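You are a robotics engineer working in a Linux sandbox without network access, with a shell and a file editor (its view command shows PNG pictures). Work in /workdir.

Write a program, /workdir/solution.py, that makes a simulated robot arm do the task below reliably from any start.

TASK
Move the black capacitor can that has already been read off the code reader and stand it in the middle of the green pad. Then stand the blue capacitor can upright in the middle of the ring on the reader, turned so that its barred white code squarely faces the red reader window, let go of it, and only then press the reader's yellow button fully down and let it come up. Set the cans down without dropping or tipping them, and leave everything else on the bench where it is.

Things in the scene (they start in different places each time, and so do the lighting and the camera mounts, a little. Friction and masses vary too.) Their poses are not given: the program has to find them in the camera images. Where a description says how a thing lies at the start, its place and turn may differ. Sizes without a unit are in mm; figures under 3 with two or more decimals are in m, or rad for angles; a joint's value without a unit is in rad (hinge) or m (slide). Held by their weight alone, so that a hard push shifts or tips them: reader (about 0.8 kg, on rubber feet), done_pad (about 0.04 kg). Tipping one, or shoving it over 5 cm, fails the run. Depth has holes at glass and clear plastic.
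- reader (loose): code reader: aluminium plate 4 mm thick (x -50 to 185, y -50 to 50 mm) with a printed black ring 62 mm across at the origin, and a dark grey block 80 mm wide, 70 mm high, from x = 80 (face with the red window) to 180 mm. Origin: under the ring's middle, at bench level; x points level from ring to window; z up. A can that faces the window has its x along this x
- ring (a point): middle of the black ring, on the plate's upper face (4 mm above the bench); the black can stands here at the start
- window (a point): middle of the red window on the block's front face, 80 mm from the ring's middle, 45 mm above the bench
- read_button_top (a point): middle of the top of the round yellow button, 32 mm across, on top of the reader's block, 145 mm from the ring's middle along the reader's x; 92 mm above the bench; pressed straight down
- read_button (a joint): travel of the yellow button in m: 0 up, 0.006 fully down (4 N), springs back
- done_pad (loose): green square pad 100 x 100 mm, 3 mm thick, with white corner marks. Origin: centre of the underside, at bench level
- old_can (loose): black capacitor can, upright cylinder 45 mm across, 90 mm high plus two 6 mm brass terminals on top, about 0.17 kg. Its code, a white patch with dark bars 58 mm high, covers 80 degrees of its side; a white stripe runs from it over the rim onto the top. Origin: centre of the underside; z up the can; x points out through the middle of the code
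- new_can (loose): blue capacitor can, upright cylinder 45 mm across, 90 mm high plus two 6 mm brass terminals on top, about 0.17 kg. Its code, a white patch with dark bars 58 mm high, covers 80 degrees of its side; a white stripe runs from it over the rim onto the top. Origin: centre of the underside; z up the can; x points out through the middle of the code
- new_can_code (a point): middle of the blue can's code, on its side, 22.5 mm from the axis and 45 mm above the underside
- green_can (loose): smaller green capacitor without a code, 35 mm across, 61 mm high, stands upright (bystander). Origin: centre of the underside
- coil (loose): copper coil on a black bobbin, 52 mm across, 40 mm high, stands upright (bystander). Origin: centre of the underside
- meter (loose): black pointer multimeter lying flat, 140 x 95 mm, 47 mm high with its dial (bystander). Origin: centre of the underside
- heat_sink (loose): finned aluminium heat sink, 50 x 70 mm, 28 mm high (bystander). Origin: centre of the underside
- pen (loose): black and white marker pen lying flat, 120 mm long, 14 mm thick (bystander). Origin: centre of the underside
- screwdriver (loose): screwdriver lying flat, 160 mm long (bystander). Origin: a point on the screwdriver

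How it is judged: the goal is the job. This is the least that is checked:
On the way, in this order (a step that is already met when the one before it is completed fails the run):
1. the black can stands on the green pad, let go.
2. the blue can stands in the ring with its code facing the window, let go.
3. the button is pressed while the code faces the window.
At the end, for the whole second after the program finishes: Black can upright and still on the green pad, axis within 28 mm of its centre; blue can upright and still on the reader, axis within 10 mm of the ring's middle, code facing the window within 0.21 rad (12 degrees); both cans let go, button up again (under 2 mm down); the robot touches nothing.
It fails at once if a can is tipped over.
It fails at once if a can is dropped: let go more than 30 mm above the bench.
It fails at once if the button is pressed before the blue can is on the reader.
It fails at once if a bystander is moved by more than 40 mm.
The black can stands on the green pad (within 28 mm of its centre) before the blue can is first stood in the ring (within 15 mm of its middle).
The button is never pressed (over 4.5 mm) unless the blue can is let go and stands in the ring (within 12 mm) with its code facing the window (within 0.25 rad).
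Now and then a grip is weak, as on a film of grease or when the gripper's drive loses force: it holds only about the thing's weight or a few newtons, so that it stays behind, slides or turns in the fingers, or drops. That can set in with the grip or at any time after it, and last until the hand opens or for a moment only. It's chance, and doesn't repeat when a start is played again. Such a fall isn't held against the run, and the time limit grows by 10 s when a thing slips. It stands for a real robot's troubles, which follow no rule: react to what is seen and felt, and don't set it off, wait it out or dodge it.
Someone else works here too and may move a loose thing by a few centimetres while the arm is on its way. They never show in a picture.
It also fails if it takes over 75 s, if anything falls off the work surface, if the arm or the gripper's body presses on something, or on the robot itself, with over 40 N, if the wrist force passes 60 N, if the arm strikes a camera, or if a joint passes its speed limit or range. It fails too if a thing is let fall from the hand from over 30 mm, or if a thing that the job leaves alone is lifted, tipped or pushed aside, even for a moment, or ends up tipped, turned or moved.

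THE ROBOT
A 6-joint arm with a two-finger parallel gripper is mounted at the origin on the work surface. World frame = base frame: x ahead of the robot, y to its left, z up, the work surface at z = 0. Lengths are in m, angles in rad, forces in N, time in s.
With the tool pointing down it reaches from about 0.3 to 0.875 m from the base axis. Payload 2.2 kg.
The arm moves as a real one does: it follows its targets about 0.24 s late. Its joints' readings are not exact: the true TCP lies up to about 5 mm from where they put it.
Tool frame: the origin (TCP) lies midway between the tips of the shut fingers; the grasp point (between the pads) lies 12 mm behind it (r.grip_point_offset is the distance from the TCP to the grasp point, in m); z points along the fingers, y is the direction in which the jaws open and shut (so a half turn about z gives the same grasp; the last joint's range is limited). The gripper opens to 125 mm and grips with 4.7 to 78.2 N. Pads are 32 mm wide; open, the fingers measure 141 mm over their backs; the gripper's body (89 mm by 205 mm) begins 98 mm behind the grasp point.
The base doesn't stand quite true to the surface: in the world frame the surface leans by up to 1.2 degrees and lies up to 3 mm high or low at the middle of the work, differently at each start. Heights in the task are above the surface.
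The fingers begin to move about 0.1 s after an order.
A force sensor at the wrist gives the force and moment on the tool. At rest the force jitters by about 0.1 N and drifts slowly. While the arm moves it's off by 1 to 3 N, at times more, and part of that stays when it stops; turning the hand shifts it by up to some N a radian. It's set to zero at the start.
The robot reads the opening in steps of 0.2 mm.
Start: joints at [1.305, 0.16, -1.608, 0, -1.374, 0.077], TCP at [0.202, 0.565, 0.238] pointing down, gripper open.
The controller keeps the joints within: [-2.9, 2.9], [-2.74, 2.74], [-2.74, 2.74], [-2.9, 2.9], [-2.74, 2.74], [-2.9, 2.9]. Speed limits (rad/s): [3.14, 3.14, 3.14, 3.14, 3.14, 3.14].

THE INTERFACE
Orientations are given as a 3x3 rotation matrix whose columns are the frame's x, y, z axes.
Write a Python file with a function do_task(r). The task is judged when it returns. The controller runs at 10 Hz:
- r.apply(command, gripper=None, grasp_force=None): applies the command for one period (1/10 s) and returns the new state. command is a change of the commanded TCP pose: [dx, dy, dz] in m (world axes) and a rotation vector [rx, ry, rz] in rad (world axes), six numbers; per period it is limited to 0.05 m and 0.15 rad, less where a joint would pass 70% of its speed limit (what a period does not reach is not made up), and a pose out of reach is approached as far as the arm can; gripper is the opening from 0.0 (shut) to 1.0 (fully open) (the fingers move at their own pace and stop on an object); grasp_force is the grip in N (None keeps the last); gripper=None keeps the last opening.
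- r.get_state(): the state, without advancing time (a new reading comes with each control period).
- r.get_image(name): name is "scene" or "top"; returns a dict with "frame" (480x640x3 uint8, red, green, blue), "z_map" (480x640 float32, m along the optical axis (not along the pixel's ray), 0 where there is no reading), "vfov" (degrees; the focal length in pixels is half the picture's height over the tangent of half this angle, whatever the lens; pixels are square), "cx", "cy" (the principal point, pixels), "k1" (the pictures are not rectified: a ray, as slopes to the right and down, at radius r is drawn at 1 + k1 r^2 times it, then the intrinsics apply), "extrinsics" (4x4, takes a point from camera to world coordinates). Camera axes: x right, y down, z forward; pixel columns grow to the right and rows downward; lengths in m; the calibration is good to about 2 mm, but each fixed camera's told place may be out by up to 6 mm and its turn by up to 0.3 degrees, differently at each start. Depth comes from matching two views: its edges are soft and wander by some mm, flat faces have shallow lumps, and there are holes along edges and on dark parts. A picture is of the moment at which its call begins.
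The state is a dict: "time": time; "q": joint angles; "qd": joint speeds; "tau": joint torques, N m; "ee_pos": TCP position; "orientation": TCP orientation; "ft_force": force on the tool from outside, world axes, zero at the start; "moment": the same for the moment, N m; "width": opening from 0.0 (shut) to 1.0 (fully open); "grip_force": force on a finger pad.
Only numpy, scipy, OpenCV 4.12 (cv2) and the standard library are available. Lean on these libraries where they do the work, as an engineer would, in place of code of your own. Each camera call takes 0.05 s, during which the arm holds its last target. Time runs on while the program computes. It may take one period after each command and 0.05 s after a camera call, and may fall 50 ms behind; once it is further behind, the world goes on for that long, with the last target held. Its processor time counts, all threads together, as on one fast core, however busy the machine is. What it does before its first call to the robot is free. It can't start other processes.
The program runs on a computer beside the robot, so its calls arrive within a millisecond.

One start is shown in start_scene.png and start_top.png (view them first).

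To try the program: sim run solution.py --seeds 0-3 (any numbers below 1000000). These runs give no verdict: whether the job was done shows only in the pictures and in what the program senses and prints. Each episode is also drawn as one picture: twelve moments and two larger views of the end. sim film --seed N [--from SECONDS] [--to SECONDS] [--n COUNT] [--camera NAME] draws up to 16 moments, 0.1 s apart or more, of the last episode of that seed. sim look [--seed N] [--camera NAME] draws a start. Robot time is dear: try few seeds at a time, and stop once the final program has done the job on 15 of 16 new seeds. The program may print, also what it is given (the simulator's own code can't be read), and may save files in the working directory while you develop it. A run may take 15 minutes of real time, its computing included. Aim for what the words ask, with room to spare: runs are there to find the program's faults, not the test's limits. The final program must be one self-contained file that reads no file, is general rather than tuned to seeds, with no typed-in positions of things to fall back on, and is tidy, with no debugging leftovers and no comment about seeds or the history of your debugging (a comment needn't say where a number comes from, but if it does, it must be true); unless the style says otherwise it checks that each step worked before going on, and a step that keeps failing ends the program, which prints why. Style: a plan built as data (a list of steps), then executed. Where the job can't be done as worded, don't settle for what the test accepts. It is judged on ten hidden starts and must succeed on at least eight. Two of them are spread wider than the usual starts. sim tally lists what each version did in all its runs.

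View /workdir/start_scene.png

View /workdir/start_top.png

```bash
cd /workdir; ls -la; sim --help; sim run --help; sim look --help; sim film --help; nproc; python3 -c "import matplotlib, scipy; print(scipy.__version__)"
```

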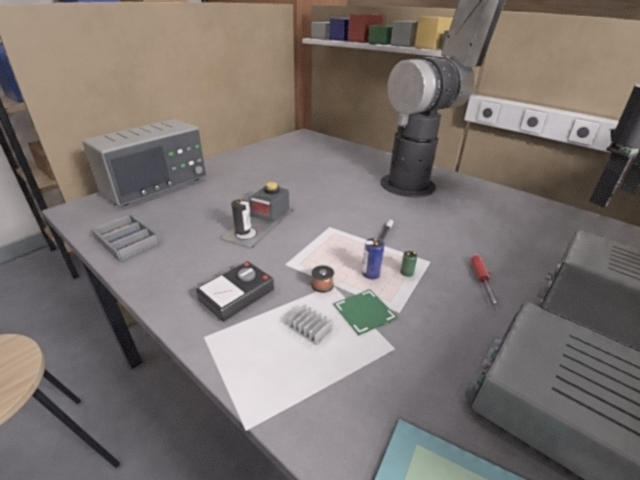

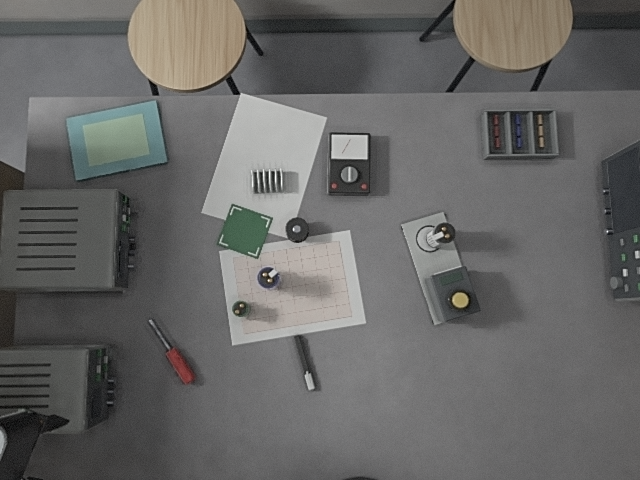

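```text
total 800
drwxr-xr-x  3 agent agent   4096 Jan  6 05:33 .
drwxr-xr-x 23 root  root    4096 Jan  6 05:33 ..
drwxr-xr-x  2 agent agent   4096 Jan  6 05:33 pics
-rw-r--r--  1 agent agent 387481 Jan  1  1970 start_scene.png
-rw-r--r--  1 agent agent 416168 Jan  1  1970 start_top.png
usage: sim [-h] {run,look,film,tally} ...

positional arguments:
  {run,look,film,tally}

options:
  -h, --help            show this help message and exit
usage: sim run [-h] [--seeds SEEDS] [--film] program

positional arguments:
  program

options:
  -h, --help     show this help message and exit
  --seeds SEEDS
  --film
usage: sim look [-h] [--seed SEED] [--camera CAMERA]

options:
  -h, --help       show this help message and exit
  --seed SEED
  --camera CAMERA
usage: sim film [-h] [--seed SEED] [--from START] [--to STOP] [--n N]
                [--camera CAMERA]

options:
  -h, --help       show this help message and exit
  --seed SEED
  --from START
  --to STOP
  --n N
  --camera CAMERA
4
Traceback (most recent call last):
  File "<string>", line 1, in <module>
    import matplotlib, scipy; print(scipy.__version__)
    ^^^^^^^^^^^^^^^^^^^^^^^^
ModuleNotFoundError: No module named 'matplotlib'
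```

```bash
cd /workdir; mkdir -p data; cat > cap.py <<'E'
import numpy as np, pickle, os, time
def do_task(r):
    d={'state':r.get_state(),'top':[r.get_image('top') for _ in range(4)],'scene':[r.get_image('scene') for _ in range(4)]}
    print(d['state'], r.grip_point_offset, [a for a in dir(r) if a[0]!='_'])
    for c in('top','scene'): print({k:v for k,v in d[c][0].items() if k not in('frame','z_map')})
    n=len(os.listdir('data'))
    pickle.dump(d,open(f'data/c{n}.pkl','wb'))
E
sim run cap.py --seeds 0-1; ls data pics; sim tally
```

```text
seed 0: ran (1.7 s)
  peaks (forces smoothed over 0.04 s; joint_speed as a share of its limit): {'wrist_N': 0.83, 'joint_speed': 0.0}
  printed:
    {'time': 0.0, 'q': array([ 1.30478092,  0.16638193, -1.61768066,  0.00241088, -1.37343627,
            0.07668689]), 'qd': array([ 0.00017259,  0.00632596, -0.01216536,  0.00099184, -0.00430973,
           -0.00016048]), 'tau': array([ 1.27505111e-02, -4.02305359e+01,  2.97863197e+01, -1.90026509e+00,
           -1.30772398e-01,  2.34499376e-02]), 'ee_pos': array([0.19924486, 0.55999628, 0.22936666]), 'orientation': array([[ 0.33644455,  0.94168111, -0.00646216],
           [ 0.94156667, -0.3365047 , -0.014724  ],
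           [-0.01603986, -0.00113074, -0.99987071]]), 'ft_force': array([0., 0., 0.]), 'moment': array([-3.26394619e-05, -4.59247656e-04,  2.77803683e-04]), 'grip_force': 0.0, 'width': 0.9994241842610363} 0.0115 ['MotionError', 'apply', 'get_image', 'get_state', 'grip_point_offset']
    {'vfov': 46.557383646408354, 'cx': 311.6351515043003, 'cy': 235.61391803099878, 'k1': 0.008544219242459298, 'extrinsics': array([[-0.0073234 , -0.98937339,  0.1452125 ,  0.42395845],
           [-0.99993072,  0.00858378,  0.00805485,  0.05496369],
           [-0.00921573, -0.14514345, -0.9893677 ,  1.21384507],
           [ 0.        ,  0.        ,  0.        ,  1.        ]])}
    {'vfov': 68.84265496155909, 'cx': 319.91094090750977, 'cy': 241.94463968691554, 'k1': -0.0486293764905503, 'extrinsics': array([[-0.66715274,  0.41180364, -0.6207455 ,  1.0828124 ],
           [ 0.74472226,  0.38795917, -0.54302527,  0.52234474],
           [ 0.01720412, -0.82456379, -0.56550736,  0.53779115],
           [ 0.        ,  0.        ,  0.        ,  1.        ]])}
seed 1: ran (1.7 s)
  peaks (forces smoothed over 0.04 s; joint_speed as a share of its limit): {'wrist_N': 0.85, 'joint_speed': 0.0}
  printed:
    {'time': 0.0, 'q': array([ 1.30496938,  0.1662709 , -1.61775075,  0.00240522, -1.37347811,
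            0.0767024 ]), 'qd': array([-0.00067008,  0.00718064, -0.01139582,  0.0021959 , -0.00093457,
            0.00126708]), 'tau': array([-6.33819260e-01, -3.95868367e+01,  2.99981040e+01, -1.91593871e+00,
           -3.08983148e-02,  5.67079810e-02]), 'ee_pos': array([0.19913096, 0.55999483, 0.22939621]), 'orientation': array([[ 0.33628057,  0.94173973, -0.00645429],
           [ 0.94162524, -0.33634062, -0.01472755],
           [-0.01604035, -0.00112493, -0.99987071]]), 'ft_force': array([0., 0., 0.]), 'moment': array([0.00532294, 0.00354842, 0.00200574]), 'grip_force': 0.0, 'width': 0.9994241842610363} 0.0115 ['MotionError', 'apply', 'get_image', 'get_state', 'grip_point_offset']
    {'vfov': 46.557383646408354, 'cx': 311.6351515043003, 'cy': 235.61391803099878, 'k1': 0.008544219242459298, 'extrinsics': array([[-2.00084833e-02, -9.90238719e-01,  1.37938172e-01,
             4.26472004e-01],
           [-9.99796984e-01,  2.01451381e-02, -4.05438692e-04,
             8.04019959e-02],
           [-2.37730244e-03, -1.37918281e-01, -9.90440759e-01,
             1.23495592e+00],
           [ 0.00000000e+00,  0.00000000e+00,  0.00000000e+00,
             1.00000000e+00]])}
    {'vfov': 68.84265496155909, 'cx': 319.91094090750977, 'cy': 241.94463968691554, 'k1': -0.0486293764905503, 'extrinsics': array([[-0.63809878,  0.39946077, -0.65822567,  1.09347463],
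           [ 0.76976745,  0.34981535, -0.53393566,  0.50742334],
           [ 0.01697109, -0.84738439, -0.53070865,  0.48291035],
           [ 0.        ,  0.        ,  0.        ,  1.        ]])}
2 run
data:
c0.pkl
c1.pkl

pics:
version 1, cap.py: 2 runs, on seeds 0-1; peak wrist force 1 N, highest fall 0 mm, largest shift of a thing to be left alone 0 mm
The program as it stands hasn't run.
```

```bash
cd /workdir; sim run cap.py --seeds 2-9 | grep -v '^    ' ; cat > v.py <<'E'
import pickle,numpy as np,cv2
T=[];S=[]
for i in range(10):
    d=pickle.load(open(f'data/c{i}.pkl','rb'))
    T.append(d['top'][0]['frame']);S.append(d['scene'][0]['frame'])
for n,L in(('t',T),('s',S)):
    cv2.imwrite(f'{n}.png',np.vstack([np.hstack(L[k*3:k*3+3]) for k in range(3)])[...,::-1])
E
python3 v.py
```

View /workdir/t.png

View /workdir/s.png

```text
seed 2: ran (1.7 s)
  peaks (forces smoothed over 0.04 s; joint_speed as a share of its limit): {'wrist_N': 0.14, 'joint_speed': 0.0}
  printed:
seed 3: ran (1.7 s)
  peaks (forces smoothed over 0.04 s; joint_speed as a share of its limit): {'wrist_N': 0.14, 'joint_speed': 0.0}
  printed:
seed 4: ran (1.7 s)
  peaks (forces smoothed over 0.04 s; joint_speed as a share of its limit): {'wrist_N': 0.15, 'joint_speed': 0.0}
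  printed:
seed 5: ran (1.7 s)
  peaks (forces smoothed over 0.04 s; joint_speed as a share of its limit): {'wrist_N': 0.15, 'joint_speed': 0.0}
  printed:
seed 6: ran (1.7 s)
  peaks (forces smoothed over 0.04 s; joint_speed as a share of its limit): {'wrist_N': 0.16, 'joint_speed': 0.0}
  printed:
seed 7: ran (1.7 s)
  peaks (forces smoothed over 0.04 s; joint_speed as a share of its limit): {'wrist_N': 0.83, 'joint_speed': 0.0}
  printed:
seed 8: ran (1.7 s)
  peaks (forces smoothed over 0.04 s; joint_speed as a share of its limit): {'wrist_N': 0.83, 'joint_speed': 0.0}
  printed:
seed 9: ran (1.7 s)
  peaks (forces smoothed over 0.04 s; joint_speed as a share of its limit): {'wrist_N': 0.83, 'joint_speed': 0.0}
  printed:
8 run
```

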